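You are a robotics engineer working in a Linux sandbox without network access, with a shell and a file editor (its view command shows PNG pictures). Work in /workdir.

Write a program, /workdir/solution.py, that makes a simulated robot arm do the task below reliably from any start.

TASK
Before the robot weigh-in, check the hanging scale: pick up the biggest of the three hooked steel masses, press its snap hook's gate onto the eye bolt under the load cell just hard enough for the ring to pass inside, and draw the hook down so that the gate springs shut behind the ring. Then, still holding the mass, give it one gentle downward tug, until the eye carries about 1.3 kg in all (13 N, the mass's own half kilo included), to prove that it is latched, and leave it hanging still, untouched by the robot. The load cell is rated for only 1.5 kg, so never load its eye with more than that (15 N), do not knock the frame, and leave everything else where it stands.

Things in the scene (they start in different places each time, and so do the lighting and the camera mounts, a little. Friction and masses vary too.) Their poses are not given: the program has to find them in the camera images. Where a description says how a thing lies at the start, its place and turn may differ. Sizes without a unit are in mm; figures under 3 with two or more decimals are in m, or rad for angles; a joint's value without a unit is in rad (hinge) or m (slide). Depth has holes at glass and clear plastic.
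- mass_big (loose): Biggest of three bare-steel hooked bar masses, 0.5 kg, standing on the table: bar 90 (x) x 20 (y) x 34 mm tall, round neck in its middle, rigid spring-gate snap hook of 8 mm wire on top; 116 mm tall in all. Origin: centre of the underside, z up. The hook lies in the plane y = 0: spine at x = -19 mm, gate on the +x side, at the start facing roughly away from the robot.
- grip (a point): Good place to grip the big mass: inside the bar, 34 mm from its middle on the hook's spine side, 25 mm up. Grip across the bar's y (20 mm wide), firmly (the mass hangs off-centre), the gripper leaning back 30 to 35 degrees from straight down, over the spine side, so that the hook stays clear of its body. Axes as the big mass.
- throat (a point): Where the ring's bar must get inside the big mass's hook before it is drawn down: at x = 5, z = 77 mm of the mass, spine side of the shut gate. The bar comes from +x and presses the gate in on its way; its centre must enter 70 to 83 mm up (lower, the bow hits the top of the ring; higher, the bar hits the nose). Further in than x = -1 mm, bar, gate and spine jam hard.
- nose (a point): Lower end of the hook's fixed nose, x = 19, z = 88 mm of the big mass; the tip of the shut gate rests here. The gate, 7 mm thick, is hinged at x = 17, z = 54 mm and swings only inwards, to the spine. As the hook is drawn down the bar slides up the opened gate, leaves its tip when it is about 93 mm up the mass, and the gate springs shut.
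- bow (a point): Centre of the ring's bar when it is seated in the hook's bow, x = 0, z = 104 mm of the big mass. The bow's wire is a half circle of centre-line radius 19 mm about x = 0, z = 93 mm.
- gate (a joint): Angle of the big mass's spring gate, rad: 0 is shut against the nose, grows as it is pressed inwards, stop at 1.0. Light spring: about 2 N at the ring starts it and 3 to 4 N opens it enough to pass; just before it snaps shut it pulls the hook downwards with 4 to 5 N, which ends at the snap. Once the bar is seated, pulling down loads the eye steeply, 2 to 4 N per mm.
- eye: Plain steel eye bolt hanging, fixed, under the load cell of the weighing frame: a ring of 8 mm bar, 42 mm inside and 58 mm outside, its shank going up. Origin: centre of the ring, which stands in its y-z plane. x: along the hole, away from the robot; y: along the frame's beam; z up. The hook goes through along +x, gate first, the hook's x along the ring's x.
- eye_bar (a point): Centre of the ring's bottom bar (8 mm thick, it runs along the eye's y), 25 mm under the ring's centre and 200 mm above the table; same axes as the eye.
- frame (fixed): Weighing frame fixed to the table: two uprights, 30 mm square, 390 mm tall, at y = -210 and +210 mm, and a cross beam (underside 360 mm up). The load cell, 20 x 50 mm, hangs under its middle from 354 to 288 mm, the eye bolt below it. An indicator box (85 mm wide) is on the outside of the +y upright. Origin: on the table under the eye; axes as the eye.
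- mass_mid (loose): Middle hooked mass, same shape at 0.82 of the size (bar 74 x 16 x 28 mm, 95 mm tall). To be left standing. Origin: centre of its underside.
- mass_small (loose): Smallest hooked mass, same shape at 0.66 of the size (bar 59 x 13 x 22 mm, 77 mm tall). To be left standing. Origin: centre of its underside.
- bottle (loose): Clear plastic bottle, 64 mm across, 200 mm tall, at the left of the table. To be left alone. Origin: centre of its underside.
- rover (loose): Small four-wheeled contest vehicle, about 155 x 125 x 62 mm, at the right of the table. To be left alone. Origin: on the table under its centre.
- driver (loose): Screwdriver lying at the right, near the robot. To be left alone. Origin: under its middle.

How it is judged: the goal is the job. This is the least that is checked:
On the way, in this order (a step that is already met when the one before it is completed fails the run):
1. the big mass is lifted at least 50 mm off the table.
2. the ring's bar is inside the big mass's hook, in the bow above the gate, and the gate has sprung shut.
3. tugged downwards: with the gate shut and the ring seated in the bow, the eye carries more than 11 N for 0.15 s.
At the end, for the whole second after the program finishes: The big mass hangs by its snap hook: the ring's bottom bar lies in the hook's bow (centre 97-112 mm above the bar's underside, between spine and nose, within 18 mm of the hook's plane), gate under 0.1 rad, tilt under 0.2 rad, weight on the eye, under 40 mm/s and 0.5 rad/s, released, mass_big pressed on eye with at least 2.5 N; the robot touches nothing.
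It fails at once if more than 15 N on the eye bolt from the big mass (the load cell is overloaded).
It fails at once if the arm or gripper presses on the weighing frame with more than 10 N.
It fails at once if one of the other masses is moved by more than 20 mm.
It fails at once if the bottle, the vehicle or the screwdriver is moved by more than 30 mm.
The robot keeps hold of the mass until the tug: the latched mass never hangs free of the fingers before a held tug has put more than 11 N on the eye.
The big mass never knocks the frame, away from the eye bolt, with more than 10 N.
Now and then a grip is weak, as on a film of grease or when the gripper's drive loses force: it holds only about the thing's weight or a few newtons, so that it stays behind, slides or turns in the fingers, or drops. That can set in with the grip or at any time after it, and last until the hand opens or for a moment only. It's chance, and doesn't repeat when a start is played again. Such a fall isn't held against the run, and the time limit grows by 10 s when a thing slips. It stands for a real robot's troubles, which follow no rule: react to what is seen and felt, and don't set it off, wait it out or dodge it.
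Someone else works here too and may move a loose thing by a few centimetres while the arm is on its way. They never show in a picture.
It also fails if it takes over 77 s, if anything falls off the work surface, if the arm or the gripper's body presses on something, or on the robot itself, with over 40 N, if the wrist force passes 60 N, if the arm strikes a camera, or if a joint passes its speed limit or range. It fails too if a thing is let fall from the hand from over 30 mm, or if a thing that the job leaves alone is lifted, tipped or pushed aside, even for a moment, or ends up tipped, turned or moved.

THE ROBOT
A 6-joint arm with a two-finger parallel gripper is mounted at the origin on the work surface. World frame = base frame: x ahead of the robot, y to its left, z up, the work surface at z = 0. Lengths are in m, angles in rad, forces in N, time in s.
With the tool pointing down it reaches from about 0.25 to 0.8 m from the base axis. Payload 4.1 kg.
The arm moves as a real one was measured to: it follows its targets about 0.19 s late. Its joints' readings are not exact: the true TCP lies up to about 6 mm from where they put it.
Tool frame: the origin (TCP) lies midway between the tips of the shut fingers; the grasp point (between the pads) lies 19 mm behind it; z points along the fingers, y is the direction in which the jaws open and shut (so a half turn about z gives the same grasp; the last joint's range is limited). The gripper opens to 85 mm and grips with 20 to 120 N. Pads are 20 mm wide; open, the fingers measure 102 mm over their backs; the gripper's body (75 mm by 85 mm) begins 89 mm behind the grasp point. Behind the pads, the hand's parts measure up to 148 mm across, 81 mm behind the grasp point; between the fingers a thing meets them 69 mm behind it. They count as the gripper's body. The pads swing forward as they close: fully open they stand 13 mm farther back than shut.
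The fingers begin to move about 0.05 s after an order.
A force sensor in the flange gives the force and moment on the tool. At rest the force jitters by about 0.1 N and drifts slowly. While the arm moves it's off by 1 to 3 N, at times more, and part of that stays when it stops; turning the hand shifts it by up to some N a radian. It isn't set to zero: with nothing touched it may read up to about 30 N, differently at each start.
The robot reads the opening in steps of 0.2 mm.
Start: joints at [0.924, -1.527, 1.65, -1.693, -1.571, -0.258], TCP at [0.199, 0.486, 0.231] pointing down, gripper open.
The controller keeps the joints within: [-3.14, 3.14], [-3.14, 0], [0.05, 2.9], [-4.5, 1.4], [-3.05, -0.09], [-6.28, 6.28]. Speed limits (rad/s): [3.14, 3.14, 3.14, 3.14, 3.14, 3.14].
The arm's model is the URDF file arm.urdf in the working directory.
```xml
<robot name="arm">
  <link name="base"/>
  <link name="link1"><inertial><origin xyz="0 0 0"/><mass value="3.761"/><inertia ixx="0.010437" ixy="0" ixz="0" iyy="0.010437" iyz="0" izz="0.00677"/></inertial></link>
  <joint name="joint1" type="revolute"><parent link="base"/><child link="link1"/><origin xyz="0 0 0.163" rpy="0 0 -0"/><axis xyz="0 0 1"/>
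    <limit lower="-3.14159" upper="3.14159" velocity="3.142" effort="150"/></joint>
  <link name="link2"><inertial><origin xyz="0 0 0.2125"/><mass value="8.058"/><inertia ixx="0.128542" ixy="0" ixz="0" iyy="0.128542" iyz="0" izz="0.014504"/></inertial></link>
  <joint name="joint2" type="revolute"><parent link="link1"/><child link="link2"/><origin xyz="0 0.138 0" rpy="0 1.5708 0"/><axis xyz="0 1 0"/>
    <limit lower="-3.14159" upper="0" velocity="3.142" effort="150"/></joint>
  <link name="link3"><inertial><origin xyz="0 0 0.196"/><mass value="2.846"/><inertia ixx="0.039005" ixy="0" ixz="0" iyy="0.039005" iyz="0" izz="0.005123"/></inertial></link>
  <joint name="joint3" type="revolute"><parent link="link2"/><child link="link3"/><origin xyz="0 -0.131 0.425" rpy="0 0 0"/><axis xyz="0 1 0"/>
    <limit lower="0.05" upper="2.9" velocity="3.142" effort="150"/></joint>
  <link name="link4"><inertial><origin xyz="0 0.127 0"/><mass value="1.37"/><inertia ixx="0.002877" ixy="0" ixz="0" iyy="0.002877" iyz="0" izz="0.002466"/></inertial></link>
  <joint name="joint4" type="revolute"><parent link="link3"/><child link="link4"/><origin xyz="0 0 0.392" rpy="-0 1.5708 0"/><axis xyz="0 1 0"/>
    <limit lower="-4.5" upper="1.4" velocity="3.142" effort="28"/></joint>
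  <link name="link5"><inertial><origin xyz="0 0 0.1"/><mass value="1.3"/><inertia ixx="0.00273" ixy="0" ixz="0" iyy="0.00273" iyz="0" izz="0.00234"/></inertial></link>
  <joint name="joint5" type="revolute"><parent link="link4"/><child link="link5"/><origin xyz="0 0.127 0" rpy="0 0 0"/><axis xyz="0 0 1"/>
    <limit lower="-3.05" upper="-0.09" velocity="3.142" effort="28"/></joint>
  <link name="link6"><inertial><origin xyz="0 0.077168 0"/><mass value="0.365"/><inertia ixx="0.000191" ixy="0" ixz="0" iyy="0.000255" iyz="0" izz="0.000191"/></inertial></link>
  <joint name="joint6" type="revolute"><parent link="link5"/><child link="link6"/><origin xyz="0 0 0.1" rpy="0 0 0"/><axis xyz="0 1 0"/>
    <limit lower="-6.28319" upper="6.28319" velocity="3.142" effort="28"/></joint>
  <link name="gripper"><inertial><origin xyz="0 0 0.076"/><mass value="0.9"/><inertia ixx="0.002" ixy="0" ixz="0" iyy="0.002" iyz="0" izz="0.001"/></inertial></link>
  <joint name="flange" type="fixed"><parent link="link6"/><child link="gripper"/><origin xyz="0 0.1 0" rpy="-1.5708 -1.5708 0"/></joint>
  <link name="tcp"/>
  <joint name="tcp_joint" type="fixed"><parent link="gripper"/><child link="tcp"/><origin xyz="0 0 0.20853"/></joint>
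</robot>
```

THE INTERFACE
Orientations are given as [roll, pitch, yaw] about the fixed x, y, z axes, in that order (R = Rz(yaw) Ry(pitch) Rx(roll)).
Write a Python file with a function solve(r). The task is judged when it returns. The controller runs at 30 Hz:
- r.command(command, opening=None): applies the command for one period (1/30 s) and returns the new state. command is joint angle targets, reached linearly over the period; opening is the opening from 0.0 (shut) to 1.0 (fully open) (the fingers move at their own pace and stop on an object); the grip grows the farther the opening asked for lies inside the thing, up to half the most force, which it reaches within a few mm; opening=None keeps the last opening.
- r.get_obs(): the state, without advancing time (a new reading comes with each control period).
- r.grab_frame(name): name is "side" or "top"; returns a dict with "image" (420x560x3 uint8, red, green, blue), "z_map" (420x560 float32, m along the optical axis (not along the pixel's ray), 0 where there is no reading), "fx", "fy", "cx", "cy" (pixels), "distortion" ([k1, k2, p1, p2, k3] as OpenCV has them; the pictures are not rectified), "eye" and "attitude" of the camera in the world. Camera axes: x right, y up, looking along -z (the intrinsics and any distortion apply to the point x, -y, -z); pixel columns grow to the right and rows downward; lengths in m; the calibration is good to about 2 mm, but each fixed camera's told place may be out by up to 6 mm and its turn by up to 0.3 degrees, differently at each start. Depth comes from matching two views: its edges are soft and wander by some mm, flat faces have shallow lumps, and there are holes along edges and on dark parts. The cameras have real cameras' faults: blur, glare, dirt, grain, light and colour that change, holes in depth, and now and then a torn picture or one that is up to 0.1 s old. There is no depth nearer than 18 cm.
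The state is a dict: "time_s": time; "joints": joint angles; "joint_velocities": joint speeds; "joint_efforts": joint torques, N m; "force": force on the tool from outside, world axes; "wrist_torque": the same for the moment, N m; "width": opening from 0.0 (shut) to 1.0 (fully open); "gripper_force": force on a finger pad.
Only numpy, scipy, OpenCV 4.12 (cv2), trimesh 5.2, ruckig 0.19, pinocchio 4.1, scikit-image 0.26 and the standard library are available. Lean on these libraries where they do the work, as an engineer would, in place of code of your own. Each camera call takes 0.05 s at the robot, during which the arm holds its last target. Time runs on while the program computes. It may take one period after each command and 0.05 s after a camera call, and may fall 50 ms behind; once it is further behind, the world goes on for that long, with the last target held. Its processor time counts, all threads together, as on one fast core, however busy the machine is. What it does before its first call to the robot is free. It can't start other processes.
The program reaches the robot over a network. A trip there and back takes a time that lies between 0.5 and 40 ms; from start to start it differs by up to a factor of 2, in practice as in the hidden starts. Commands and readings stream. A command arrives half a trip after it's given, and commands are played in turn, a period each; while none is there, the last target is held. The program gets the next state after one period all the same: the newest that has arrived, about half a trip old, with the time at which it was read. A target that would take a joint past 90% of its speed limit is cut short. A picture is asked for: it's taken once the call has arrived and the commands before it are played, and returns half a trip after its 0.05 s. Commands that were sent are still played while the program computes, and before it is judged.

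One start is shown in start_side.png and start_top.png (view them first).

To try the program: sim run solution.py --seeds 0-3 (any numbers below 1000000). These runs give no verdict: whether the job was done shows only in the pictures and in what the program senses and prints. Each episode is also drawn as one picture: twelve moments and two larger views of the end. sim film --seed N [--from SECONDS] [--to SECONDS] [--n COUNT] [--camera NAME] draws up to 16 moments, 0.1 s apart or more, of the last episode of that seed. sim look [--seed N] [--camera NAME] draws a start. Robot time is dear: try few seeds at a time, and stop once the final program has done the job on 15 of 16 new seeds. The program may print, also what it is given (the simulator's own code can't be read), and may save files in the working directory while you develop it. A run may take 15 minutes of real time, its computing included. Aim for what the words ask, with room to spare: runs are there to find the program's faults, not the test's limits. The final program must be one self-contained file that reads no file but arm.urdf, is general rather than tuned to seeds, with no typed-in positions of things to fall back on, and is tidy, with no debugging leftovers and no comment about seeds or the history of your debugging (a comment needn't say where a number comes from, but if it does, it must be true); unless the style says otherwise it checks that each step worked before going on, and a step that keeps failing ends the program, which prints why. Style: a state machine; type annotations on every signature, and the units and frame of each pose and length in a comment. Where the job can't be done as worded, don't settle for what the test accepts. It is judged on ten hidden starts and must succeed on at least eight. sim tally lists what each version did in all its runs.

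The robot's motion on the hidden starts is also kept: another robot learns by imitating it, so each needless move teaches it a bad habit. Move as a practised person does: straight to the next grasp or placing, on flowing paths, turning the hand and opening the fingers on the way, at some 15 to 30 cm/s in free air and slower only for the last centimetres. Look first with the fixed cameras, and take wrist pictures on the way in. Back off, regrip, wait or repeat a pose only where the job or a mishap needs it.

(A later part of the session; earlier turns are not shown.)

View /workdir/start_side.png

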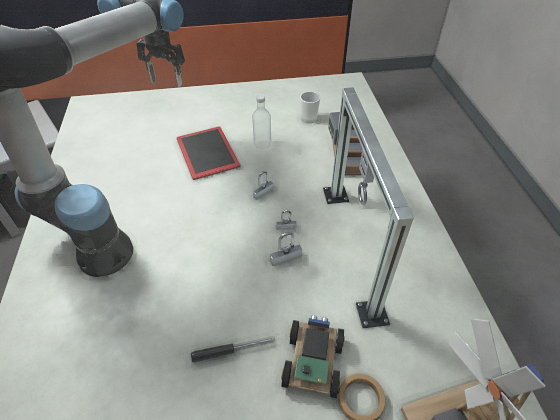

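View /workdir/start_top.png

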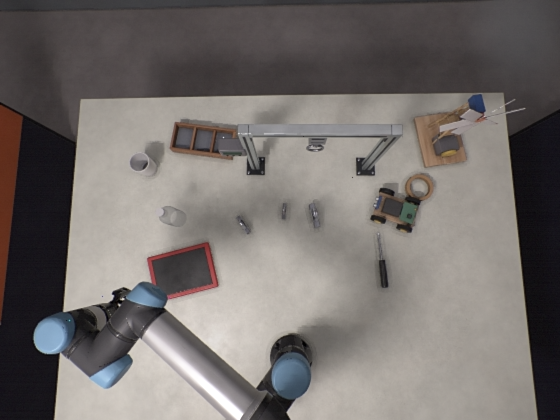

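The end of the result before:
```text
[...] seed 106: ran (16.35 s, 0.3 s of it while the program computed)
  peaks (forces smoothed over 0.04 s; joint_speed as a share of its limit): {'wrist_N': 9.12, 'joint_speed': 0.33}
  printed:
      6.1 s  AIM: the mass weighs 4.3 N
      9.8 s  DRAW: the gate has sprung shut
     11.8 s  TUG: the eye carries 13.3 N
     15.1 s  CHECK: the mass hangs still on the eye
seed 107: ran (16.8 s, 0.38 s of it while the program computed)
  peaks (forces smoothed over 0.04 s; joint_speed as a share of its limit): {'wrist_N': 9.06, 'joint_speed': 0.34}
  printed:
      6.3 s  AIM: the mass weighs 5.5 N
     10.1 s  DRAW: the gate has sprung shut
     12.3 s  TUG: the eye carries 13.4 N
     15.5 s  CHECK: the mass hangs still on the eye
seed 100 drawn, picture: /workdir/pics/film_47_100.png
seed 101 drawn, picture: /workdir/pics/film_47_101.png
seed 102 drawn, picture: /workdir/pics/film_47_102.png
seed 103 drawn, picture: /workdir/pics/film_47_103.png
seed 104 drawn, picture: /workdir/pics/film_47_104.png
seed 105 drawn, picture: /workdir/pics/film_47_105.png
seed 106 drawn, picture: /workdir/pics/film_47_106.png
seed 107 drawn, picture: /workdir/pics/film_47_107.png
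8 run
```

```bash
cd /workdir && ls pics | tail -20; wc -l solution.py; md5sum solution.py; sim tally | tail -15
```

View /workdir/pics/film_47_103.png

```text
film_33_9.png
film_34_17.png
film_35_18.png
film_36_10.png
film_37_17.png
film_38_18.png
film_39_19.png
film_47_100.png
film_47_101.png
film_47_102.png
film_47_103.png
film_47_104.png
film_47_105.png
film_47_106.png
film_47_107.png
film_6_0.png
film_6_1.png
look_1.png
part_0_16.png
part_1_9.png
1506 solution.py
476bd98b4c96aa72888627516fcdd303  solution.py
versions 1-13: 28 runs
version 14, dev/top_9.py: 1 runs, on seeds 9; peak wrist force 9 N, highest fall 0 mm, largest shift of a thing to be left alone 0 mm
version 15, dev/weak_CARRY_16.py: 1 runs, on seeds 16; peak wrist force 12 N, highest fall 14 mm, largest shift of a thing to be left alone 0 mm
version 16, dev/top_9.py: 1 runs, on seeds 9; peak wrist force 24 N, highest fall 3 mm, largest shift of a thing to be left alone 0 mm
version 17, dev/weak_PRESS_17.py: 1 runs, on seeds 17; peak wrist force 68 N, highest fall 60 mm, largest shift of a thing to be left alone 0 mm
version 18, dev/top_9.py: 1 runs, on seeds 9; peak wrist force 9 N, highest fall 18 mm, largest shift of a thing to be left alone 0 mm
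version 19, dev/weak_PRESS_17.py: 1 runs, on seeds 17; peak wrist force 8 N, highest fall 6 mm, largest shift of a thing to be left alone 0 mm
version 20, dev/weak_DRAW_18.py: 1 runs, on seeds 18; peak wrist force 9 N, highest fall 0 mm, largest shift of a thing to be left alone 0 mm
version 21, dev/top_10.py: 1 runs, on seeds 10; peak wrist force 15 N, highest fall 1 mm, largest shift of a thing to be left alone 0 mm
version 22, dev/weak_PRESS_17.py: 1 runs, on seeds 17; peak wrist force 16 N, highest fall 69 mm, largest shift of a thing to be left alone 0 mm
version 23, dev/weak_DRAW_18.py: 1 runs, on seeds 18; peak wrist force 9 N, highest fall 0 mm, largest shift of a thing to be left alone 0 mm
version 24, dev/weak_CARRY_19.py: 1 runs, on seeds 19; peak wrist force 9 N, highest fall 22 mm, largest shift of a thing to be left alone 0 mm
version 25, solution.py as it stands: 8 runs, on seeds 100-107; peak wrist force 11 N, highest fall 0 mm, largest shift of a thing to be left alone 0 mm
```

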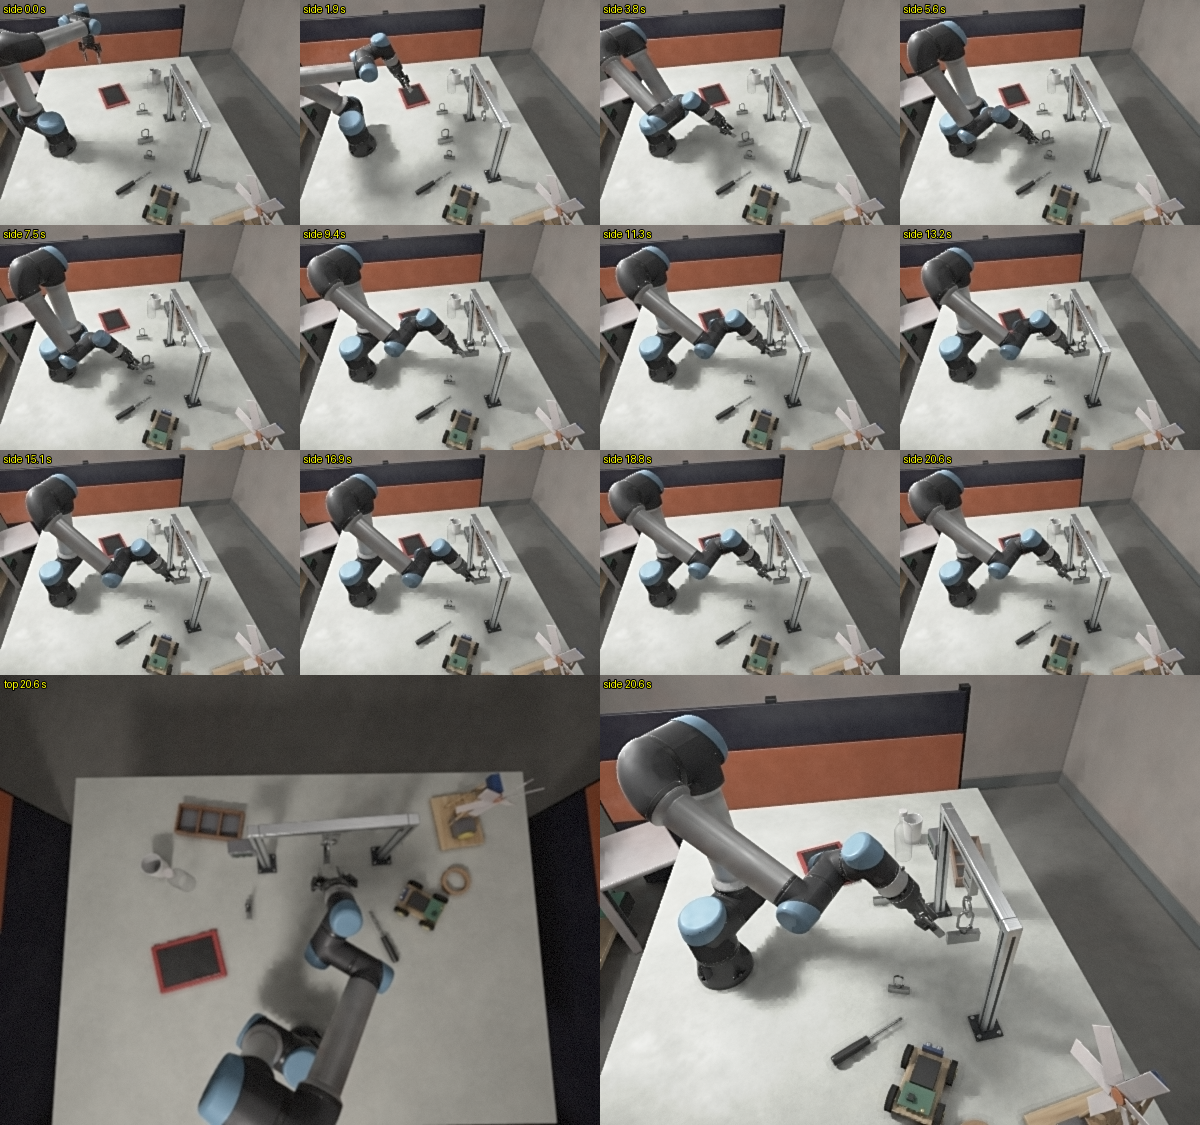

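```bash
cd /workdir && sim run solution.py --seeds 108-115 2>&1 | tail -150
```

```text
seed 108: ran (21.96 s, 0.62 s of it while the program computed)
  peaks (forces smoothed over 0.04 s; joint_speed as a share of its limit): {'wrist_N': 9.14, 'joint_speed': 0.57}; upsets: ['mass_big was moved 27 mm at 2.5 s']
  printed:
      3.1 s  REACH: the mass has been moved
      7.5 s  AIM: the mass weighs 5.6 N
      8.0 s  PRESS: the mass slipped at the eye
     11.2 s  AIM: the mass weighs 5.8 N
     14.9 s  DRAW: the gate has sprung shut
     17.1 s  TUG: the eye carries 13.1 N
     20.7 s  CHECK: the mass hangs still on the eye
seed 109: ran (17.09 s, 0.3 s of it while the program computed)
  peaks (forces smoothed over 0.04 s; joint_speed as a share of its limit): {'wrist_N': 9.51, 'joint_speed': 0.3}
  printed:
      6.3 s  AIM: the mass weighs 5.8 N
     10.1 s  DRAW: the gate has sprung shut
     12.6 s  TUG: the eye carries 13.0 N
     15.8 s  CHECK: the mass hangs still on the eye
seed 110: ran (16.64 s, 0.35 s of it while the program computed)
  peaks (forces smoothed over 0.04 s; joint_speed as a share of its limit): {'wrist_N': 8.32, 'joint_speed': 0.4}
  printed:
      6.2 s  AIM: the mass weighs 5.0 N
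      9.8 s  DRAW: the gate has sprung shut
     12.0 s  TUG: the eye carries 13.0 N
     15.3 s  CHECK: the mass hangs still on the eye
seed 111: ran (17.41 s, 0.34 s of it while the program computed)
  peaks (forces smoothed over 0.04 s; joint_speed as a share of its limit): {'wrist_N': 9.45, 'joint_speed': 0.51}
  printed:
      6.9 s  AIM: the mass weighs 5.9 N
     10.7 s  DRAW: the gate has sprung shut
     12.9 s  TUG: the eye carries 13.2 N
     16.1 s  CHECK: the mass hangs still on the eye
seed 112: ran (15.84 s, 0.23 s of it while the program computed)
  peaks (forces smoothed over 0.04 s; joint_speed as a share of its limit): {'wrist_N': 9.16, 'joint_speed': 0.37}
  printed:
      5.7 s  AIM: the mass weighs 4.3 N
      9.3 s  DRAW: the gate has sprung shut
     11.3 s  TUG: the eye carries 13.2 N
     14.5 s  CHECK: the mass hangs still on the eye
seed 113: ran (17.21 s, 0.29 s of it while the program computed)
  peaks (forces smoothed over 0.04 s; joint_speed as a share of its limit): {'wrist_N': 9.43, 'joint_speed': 0.44}
  printed:
      6.7 s  AIM: the mass weighs 5.9 N
     10.6 s  DRAW: the gate has sprung shut
     12.8 s  TUG: the eye carries 13.4 N
     15.9 s  CHECK: the mass hangs still on the eye
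seed 114: ran (16.79 s, 0.33 s of it while the program computed)
  peaks (forces smoothed over 0.04 s; joint_speed as a share of its limit): {'wrist_N': 8.83, 'joint_speed': 0.33}
  printed:
      6.5 s  AIM: the mass weighs 4.7 N
     10.2 s  DRAW: the gate has sprung shut
     12.2 s  TUG: the eye carries 13.3 N
     15.5 s  CHECK: the mass hangs still on the eye
seed 115: ran (17.88 s, 0.3 s of it while the program computed)
  peaks (forces smoothed over 0.04 s; joint_speed as a share of its limit): {'wrist_N': 9.41, 'joint_speed': 0.42}
  printed:
      7.2 s  AIM: the mass weighs 5.8 N
     11.0 s  DRAW: the gate has sprung shut
     13.4 s  TUG: the eye carries 13.2 N
     16.6 s  CHECK: the mass hangs still on the eye
seed 108 drawn, picture: /workdir/pics/film_55_108.png
seed 109 drawn, picture: /workdir/pics/film_55_109.png
seed 110 drawn, picture: /workdir/pics/film_55_110.png
seed 111 drawn, picture: /workdir/pics/film_55_111.png
seed 112 drawn, picture: /workdir/pics/film_55_112.png
seed 113 drawn, picture: /workdir/pics/film_55_113.png
seed 114 drawn, picture: /workdir/pics/film_55_114.png
seed 115 drawn, picture: /workdir/pics/film_55_115.png
8 run
```

```bash
cd /workdir && python3 -c "
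import cv2,numpy as np,glob
fs=[f'pics/film_47_{s}.png' for s in range(100,108)]+[f'pics/film_55_{s}.png' for s in range(108,116)]
t=[]
for f in fs:
    im=cv2.imread(f)[675:,600:]
    c=cv2.resize(im[110:370,230:490],(390,390),interpolation=cv2.INTER_CUBIC)
    cv2.putText(c,f[-7:-4],(5,22),0,0.8,(0,255,255),2);t.append(c)
cv2.imwrite('dev/ends.png',np.vstack([np.hstack(t[i:i+4]) for i in range(0,16,4)]))
"; sim tally | tail -2; md5sum solution.py; grep -n -i -E "seed|debug|TODO|open\(" solution.py | head
```

View /workdir/dev/ends.png

View /workdir/pics/film_55_108.png

```text
version 24, dev/weak_CARRY_19.py: 1 runs, on seeds 19; peak wrist force 9 N, highest fall 22 mm, largest shift of a thing to be left alone 0 mm
version 25, solution.py as it stands: 16 runs, on seeds 100-115; peak wrist force 11 N, highest fall 0 mm, largest shift of a thing to be left alone 0 mm
476bd98b4c96aa72888627516fcdd303  solution.py
```

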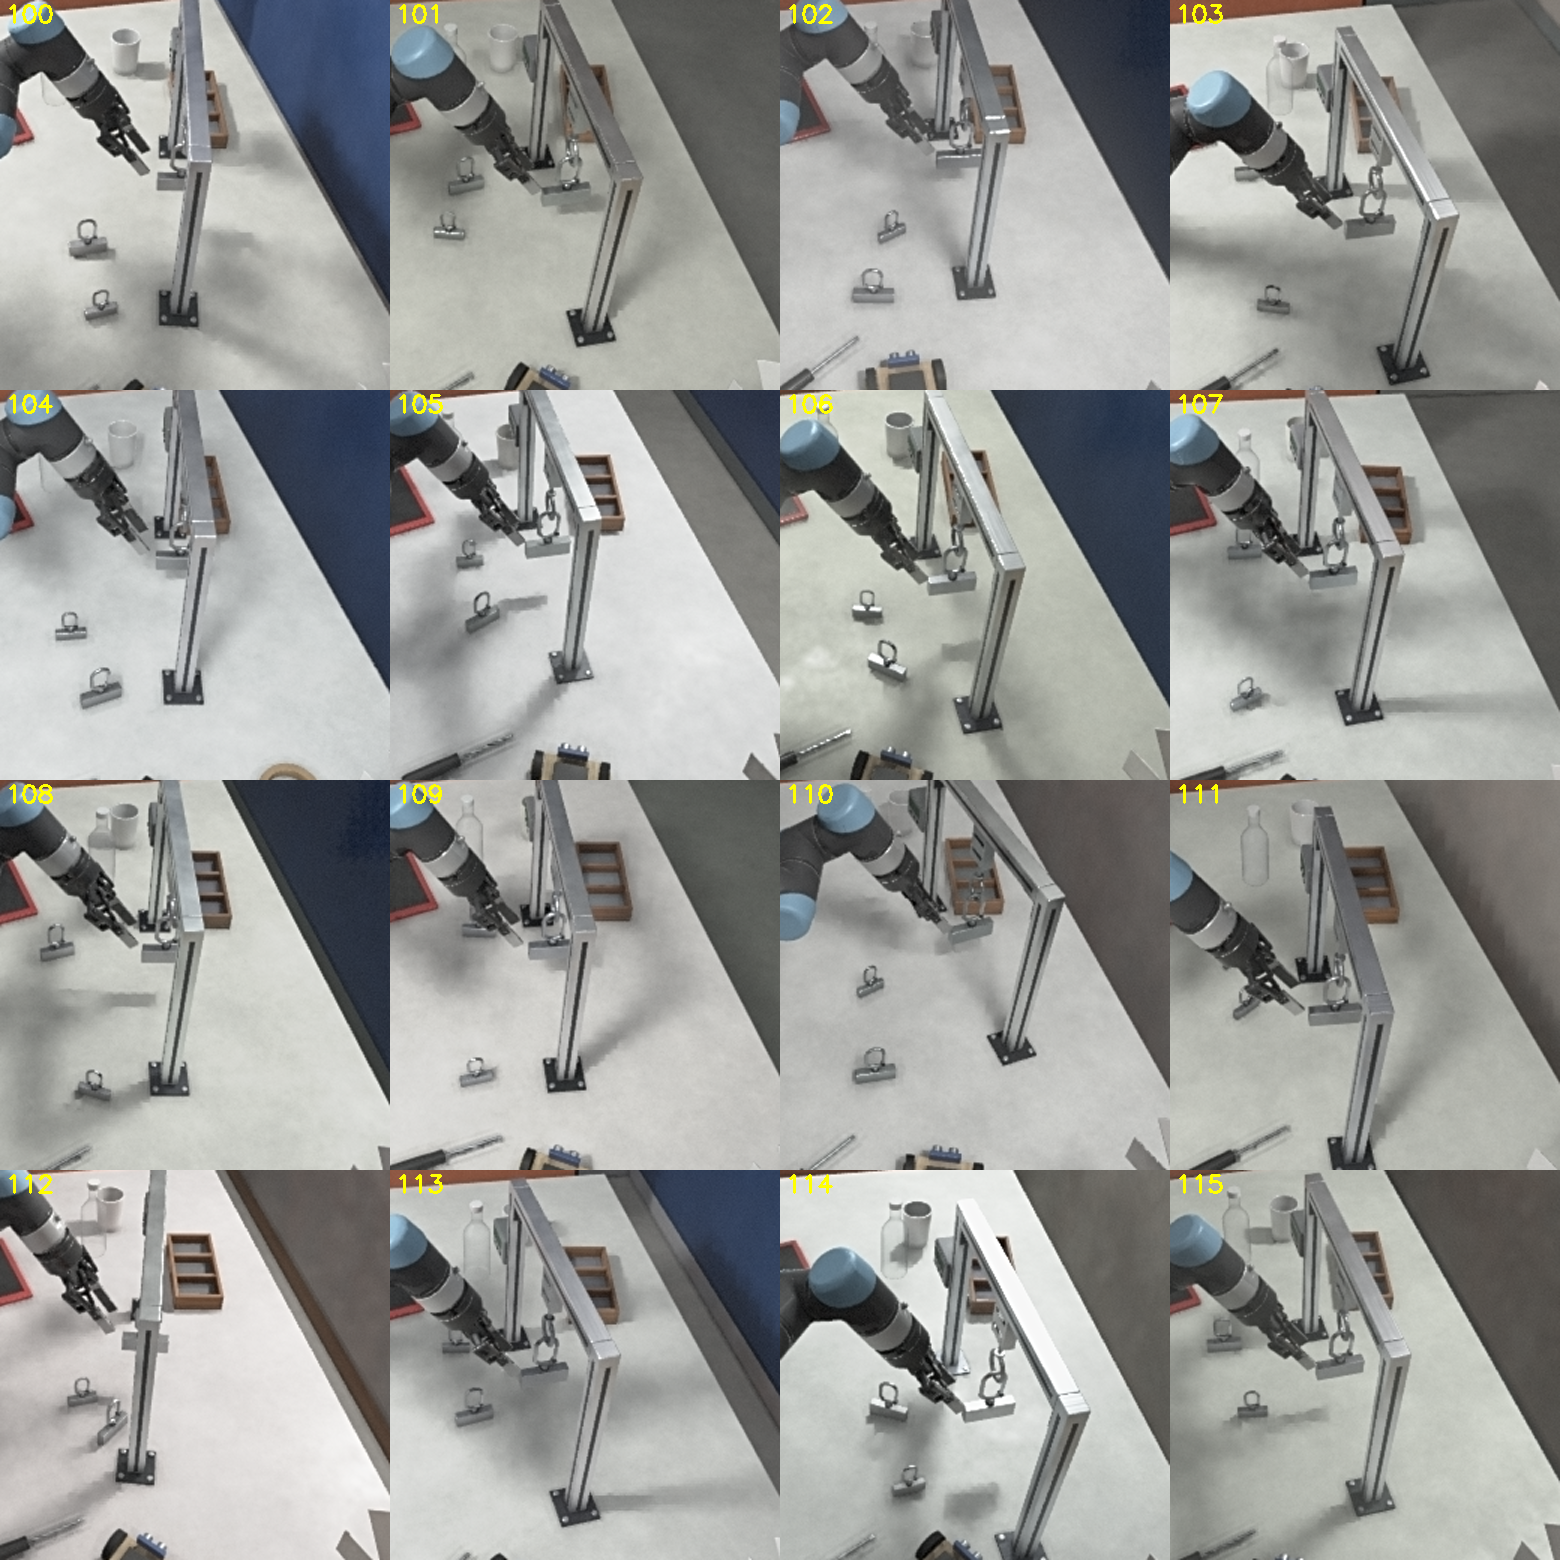

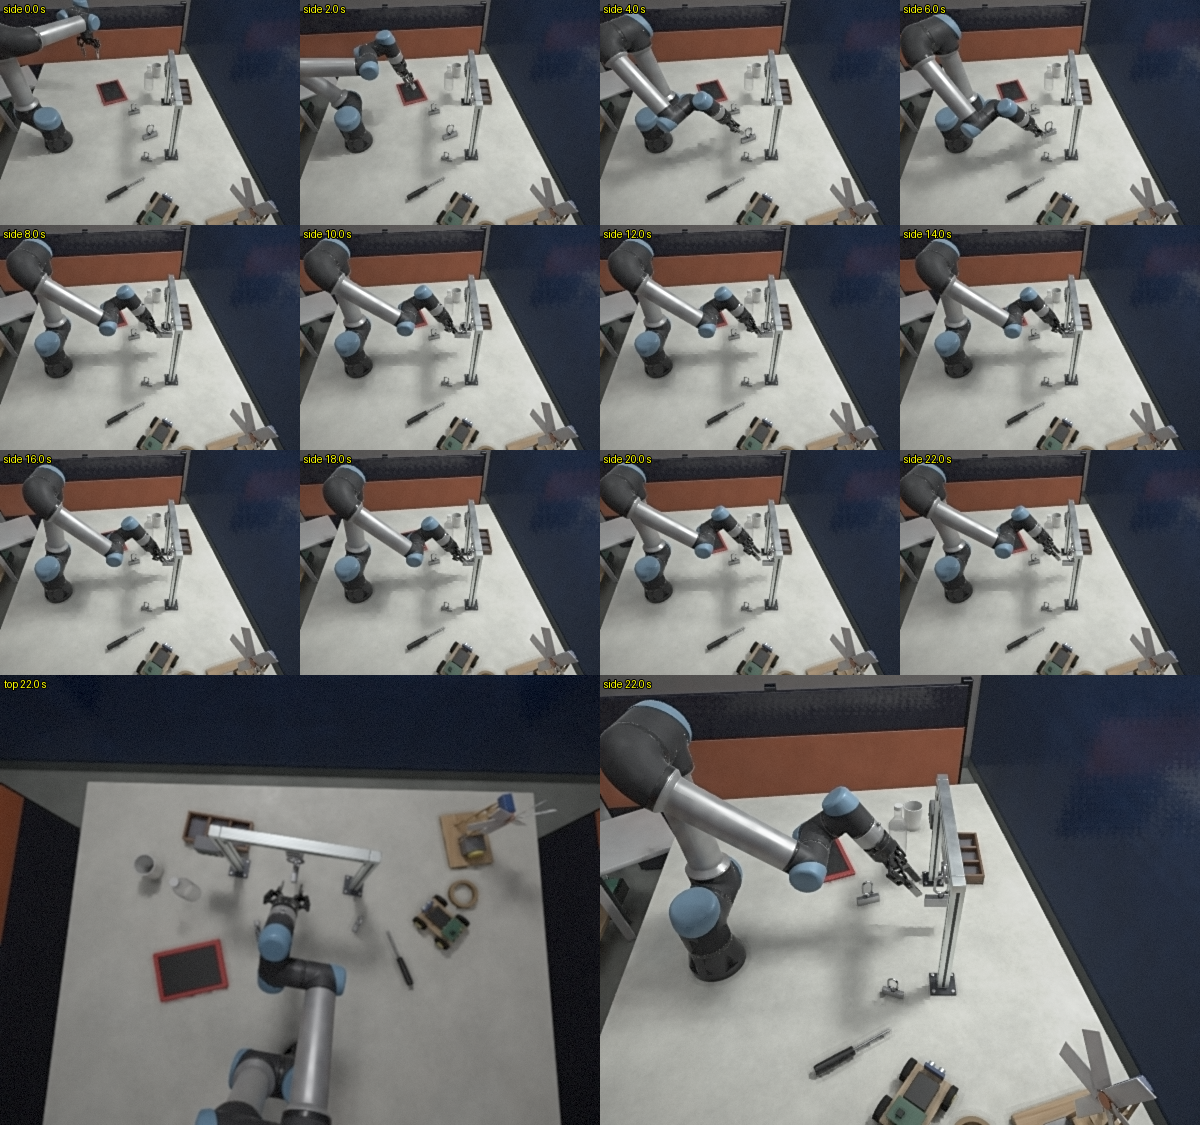

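```bash
cd /workdir && grep -rh -B1 "upsets" /tmp/bash_jobs.*/*/stdout | grep -v '^--' | sed 's/peaks (forces[^)]*)//' | cut -c1-230 | tail -50; grep -n "slipped at the eye" -B25 -A12 solution.py | head -150
```

```text
1277-
1278-    def aim(self) -> State:
1279-        """See just how the mass sits in the hand, and weigh it."""
1280-        arm = self.arm
1281-        arm.settle()
1282-        if not self.see_hold(np.arange(-0.04, 0.1, 0.04), (0.0075, 0.01, 0.0075)):
1283-            return self.mishap("the mass is not where it should be in the hand")
1284-        arm.wait(0.1)
1285-        if not self.carrying():
1286-            return self.mishap("the hand does not carry the mass's weight")
1287-        self.tugged = False
1288-        self.sag = arm.target[:3, 3] - arm.tcp[:3, 3]
1289-        self.carried = arm.force(6)
1290-        self.report(f"the mass weighs {-self.carried[2]:.1f} N")
1291-        return State.PRESS
1292-
1293-    def press(self) -> State:
1294-        """Press the gate onto the ring's bar until that is in the hook's throat."""
1295-        lined_up = felt = self.on_eye(self.held_mass())
1296-        while True:
1297-            if not lined_up:
1298-                lined_up = self.arm.creep(self.hand_for(RING_LINED_UP), 2 * LATCH_SPEED)
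1299-            elif self.arm.creep(self.hand_for(RING_IN_THROAT), LATCH_SPEED):
1300-                return State.DRAW
1301-            if self.arm.jolted() or not self.gripping():
1302:                return self.mishap("the mass slipped at the eye")
1303-            if self.snagged():
1304-                return self.mishap("the hook snagged on the eye")
1305-            early = self.bar()[0] - RING_AT_GATE[0]      # m
1306-            if not felt and early < 0.005 and self.eye_force()[0] < -GATE_FORCE:
1307-                felt = True
1308-                self.hold = pose((-early, 0, 0)) @ self.hold
1309-            if not felt and early < -0.005:
1310-                return self.mishap("the gate is not felt where it should be")
1311-
1312-    def draw(self) -> State:
1313-        """Draw the hook down until the gate's push ends as it springs shut."""
1314-        overdue = 0.0   # s
```

```bash
cd /workdir && ls /tmp/bash_jobs* | tail -5; grep -n "def jolted" -A22 solution.py; grep -n "def gripping" -A10 solution.py; grep -n "def mishap" -A25 solution.py; grep -n "def recover" -A60 solution.py; cat dev/p_log.py; cat dev/show.py
```

```text
0b1133f933cd
660:    def jolted(self) -> bool:
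661-        """Whether the wrist moment has jumped as it does when the load shifts in the fingers."""
662-        jump = self.state["wrist_torque"] - self.states[-2]["wrist_torque"]
663-        return bool(np.linalg.norm(jump) > JOLT)
664-
665-    def step(self, target: Array, gap: float | None = None) -> None:
666-        """Command a world pose of the TCP, and a distance between the pads (m).
667-
668-        This takes one period, or as many as the joints' speed asks for.
669-        """
670-        goal = self.inverse(target, self.joints)
671-        if goal is None or np.abs(goal - self.joints).max() > 0.5:
672-            raise Abort("the path leaves the range of the arm's joints")
673-        periods = 1 + int(np.abs(goal - self.joints).max() / (JOINT_SPEED * PERIOD))
674-        self.asked_gap = self.asked_gap if gap is None else gap
675-        for joints in np.linspace(self.joints, goal, periods + 1)[1:]:
676-            self.states.append(self.robot.command(joints, self.asked_gap / JAW_SPAN))
677-            if self.state["time_s"] > self.states[-2]["time_s"]:
678-                self.forces.append(self._outside_force(self.states[-2], self.state))
679-        self.joints, self.target = goal, target
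680-
681-    def _outside_force(self, before: dict[str, Any], after: dict[str, Any]) -> Array:
682-        """Force (N, world axes) that explains the joint torques between two readings.
1104:    def gripping(self) -> bool:
1105-        """Whether the pads press firmly on something as wide as the grasp."""
1106-        return (abs(self.arm.gap - (self.grasp.width - 0.003)) < 0.004
1107-                and self.arm.state["gripper_force"] > FIRM_GRIP)
1108-
1109-    def carrying(self) -> bool:
1110-        """Whether the hand, at rest, bears the mass's weight."""
1111-        return bool(-self.arm.force(6)[2] > LEAST_WEIGHT)
1112-
1113-    def hold_sound(self) -> bool:
1114-        """Whether the job can go on with the mass as it is held, though it may have slipped."""
1068:    def mishap(self, trouble: str, then: State = State.ASSESS) -> State:
1069-        """Note what went wrong and stop the arm; returns the state that deals with it."""
1070-        self.trouble = trouble
1071-        self.report(trouble)
1072-        self.arm.halt()
1073-        return then
1074-
1075-    def look(self, names: Sequence[str] = ("side", "top")) -> list[View]:
1076-        """Take a picture with each of the named cameras."""
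1077-        shots = {name: self.robot.grab_frame(name) for name in names}
1078-        for name in shots.keys() - self.cameras.keys():
1079-            self.cameras[name] = Camera(shots[name])
1080-        return [View(self.cameras[name], shot) for name, shot in shots.items()]
1081-
1082-    def held_mass(self) -> Array:
1083-        """World pose of the mass in the hand."""
1084-        return self.arm.tcp @ np.linalg.inv(self.hold)
1085-
1086-    def bar(self, mass: Array | None = None) -> Array:
1087-        """The ring's bottom bar (m) in the frame of the held mass, or of one at a world pose."""
1088-        mass = self.held_mass() if mass is None else mass
1089-        return transform(np.linalg.inv(mass) @ self.frame, EYE_BAR)
1090-
1091-    def on_eye(self, mass: Array) -> bool:
1092-        """Whether the ring's bar is within the hook of the mass at a world pose."""
1093-        x, y, z = self.bar(mass)        # m, mass frame

import pickle as _p, time as _t
class _Rec:
    def __init__(s,r): s.r=r; s.log=[]; s.shots=[]; s.job=None; s.last=None
    def get_obs(s): return s.r.get_obs()
    def command(s,q,op=None):
        op=s.tamper(op); j=s.job
        if j.state!=s.last: s.last=j.state; print('[%s %.1f]'%(j.state.name,j.arm.state['time_s']),end=' ')
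        o=s.r.command(q,op)
        s.log.append(dict(o,cmd=q.copy(),tag=j.state.name,op=op,est=j.arm.force(1),hold=getattr(j,'hold',None),carried=j.carried)); return o
    def tamper(s,op): return op
    def grab_frame(s,n):
        f=s.r.grab_frame(n); c=s.job.cameras.get(n)
        if len(s.shots)<34 and sum(x['tag']=='CHECK' for x in s.shots[-2:])<2 or s.job.state.name!='CHECK' and len(s.shots)<34: s.shots.append(dict(f,z_map=f['z_map'].astype('f2'),name=n,tag=s.job.state.name,o=s.job.arm.state,cam=c.pose if c else None,mass=getattr(s.job,'mass',np.eye(4)),hold=getattr(s.job,'hold',None)))
        return f
def _wrap(name):
    f=globals()[name]
    def g(*a,**k):
        b=f(*a,**k)
        if b is not None and not(_J[0].state==State.CHECK and len(_C.append(1) or _C)%5!=1) and not(name=='fit_resting' and _J[0].state==State.SURVEY): print('{%s %.2f n%d %s %s}'%(name[4:],b.match,b.samples,(b.pose[:3,3]*1e3).round().astype(int),np.degrees(pin.rpy.matrixToRpy(b.pose[:3,:3])).round(1)),end=' ')
        return b
    globals()[name]=g
for _n in('fit_held','fit_hanging','fit_resting'): _wrap(_n)
_J=[];_C=[]
def solve(r):
    rec=_Rec(r); job=rec.job=Job(rec); _J.append(job); name='run_%d'%int(_t.time()*1000); print(name)
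    try: job.run()
    except Abort as e: print('stopped',e)
    finally: _p.dump(dict(log=rec.log,shots=rec.shots,frame=job.frame,cams={k:c.pose for k,c in job.cameras.items()}),open('/workdir/data/%s.pkl'%name,'wb'))
import sys; sys.path.insert(0,'dev')
from plot import panel
import pickle,glob,numpy as np,cv2
exec(open('dev/p_head.py').read()+open('dev/p_vis.py').read()+open('dev/p_arm.py').read())
from t1 import draw
np.set_printoptions(precision=4,suppress=True,linewidth=160)
model=pin.buildModelFromUrdf('arm.urdf'); data=model.createData(); tid=model.getFrameId('tcp')
def fk(q):
    pin.framesForwardKinematics(model,data,q); return data.oMf[tid].homogeneous.copy()
def load(k):
    D=pickle.load(open(glob.glob(f'data/run*{k}.pkl')[0],'rb'))
    for s in D['shots']: s['z_map']=s['z_map'].astype('f4')
    return D
def view(D,s):
    c=Camera(s); c.pose=D['cams'][s['name']]; return View(c,s)
if __name__=='__main__':
    D=load(sys.argv[1]); L=D['log']
    if len(sys.argv)>2: L=[l for l in L if float(sys.argv[2])<=l['time_s']<=float(sys.argv[3])]
    A=lambda k:np.array([l[k] for l in L]); t=A('time_s'); tags=A('tag')
    P=np.array([fk(q)[:3,3] for q in A('joints')]); v=np.linalg.norm(np.gradient(P,axis=0),axis=1)/np.maximum(np.gradient(t),.01)
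    cv2.imwrite('dev/v0.png',np.vstack([panel(t,A('est'),'Fest',tags,H=350),panel(t,A('wrist_torque'),'T',tags,H=200),panel(t,np.c_[v,P[:,2]],'speed,z',tags,H=200),panel(t,np.c_[A('width')*85,A('gripper_force')],'grip',tags,H=160)]))
    print('q range',A('joints').min(0),A('joints').max(0))
    ims=[]
    for s in D['shots'][-16:]:
        c=s['mass'][:3,3]+[0,0,.06] if s['tag'] in('SURVEY','REACH','GRIP') else fk(s['o']['joints'])[:3,3]
        im=draw(view(D,s),s['image'],[],c,60,4); cv2.putText(im,'%s %.1f'%(s['tag'],s['o']['time_s']),(5,20),0,.6,(0,0,255),2); ims.append(im)
    while len(ims)%4: ims.append(ims[0]*0)
    cv2.imwrite('dev/v1.png',np.vstack([np.hstack(ims[i:i+4]) for i in range(0,len(ims),4)]))
```

```bash
cd /workdir && sim film --seed 108 --from 7.5 --to 9.5 --n 6 --camera side
```

```text
picture: /workdir/pics/part_2_108.png
```

View /workdir/pics/part_2_108.png

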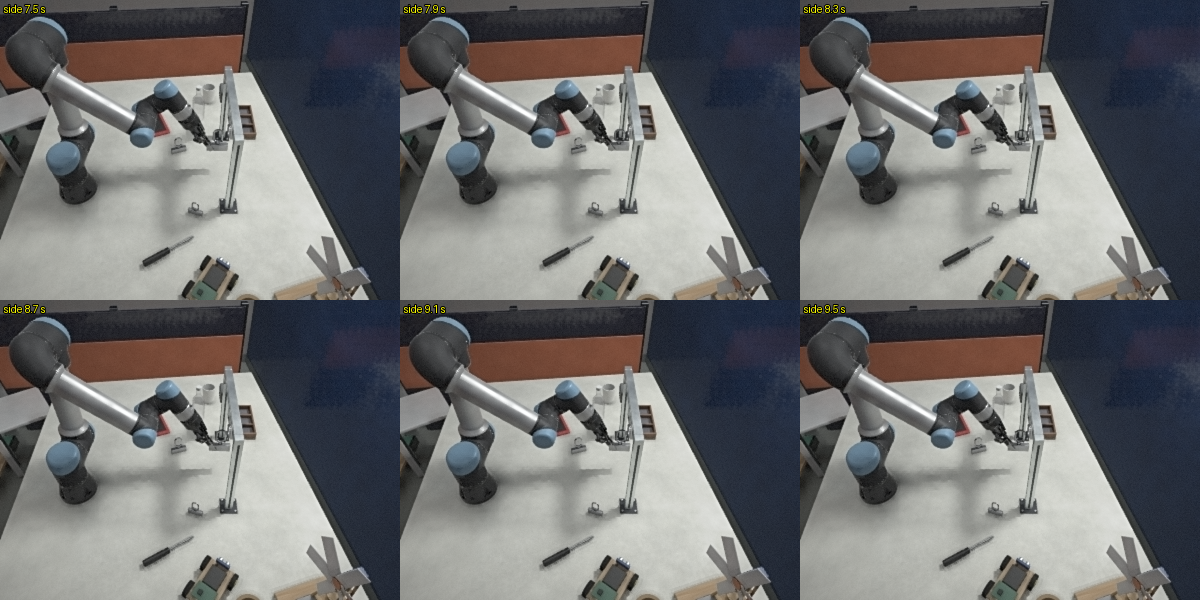

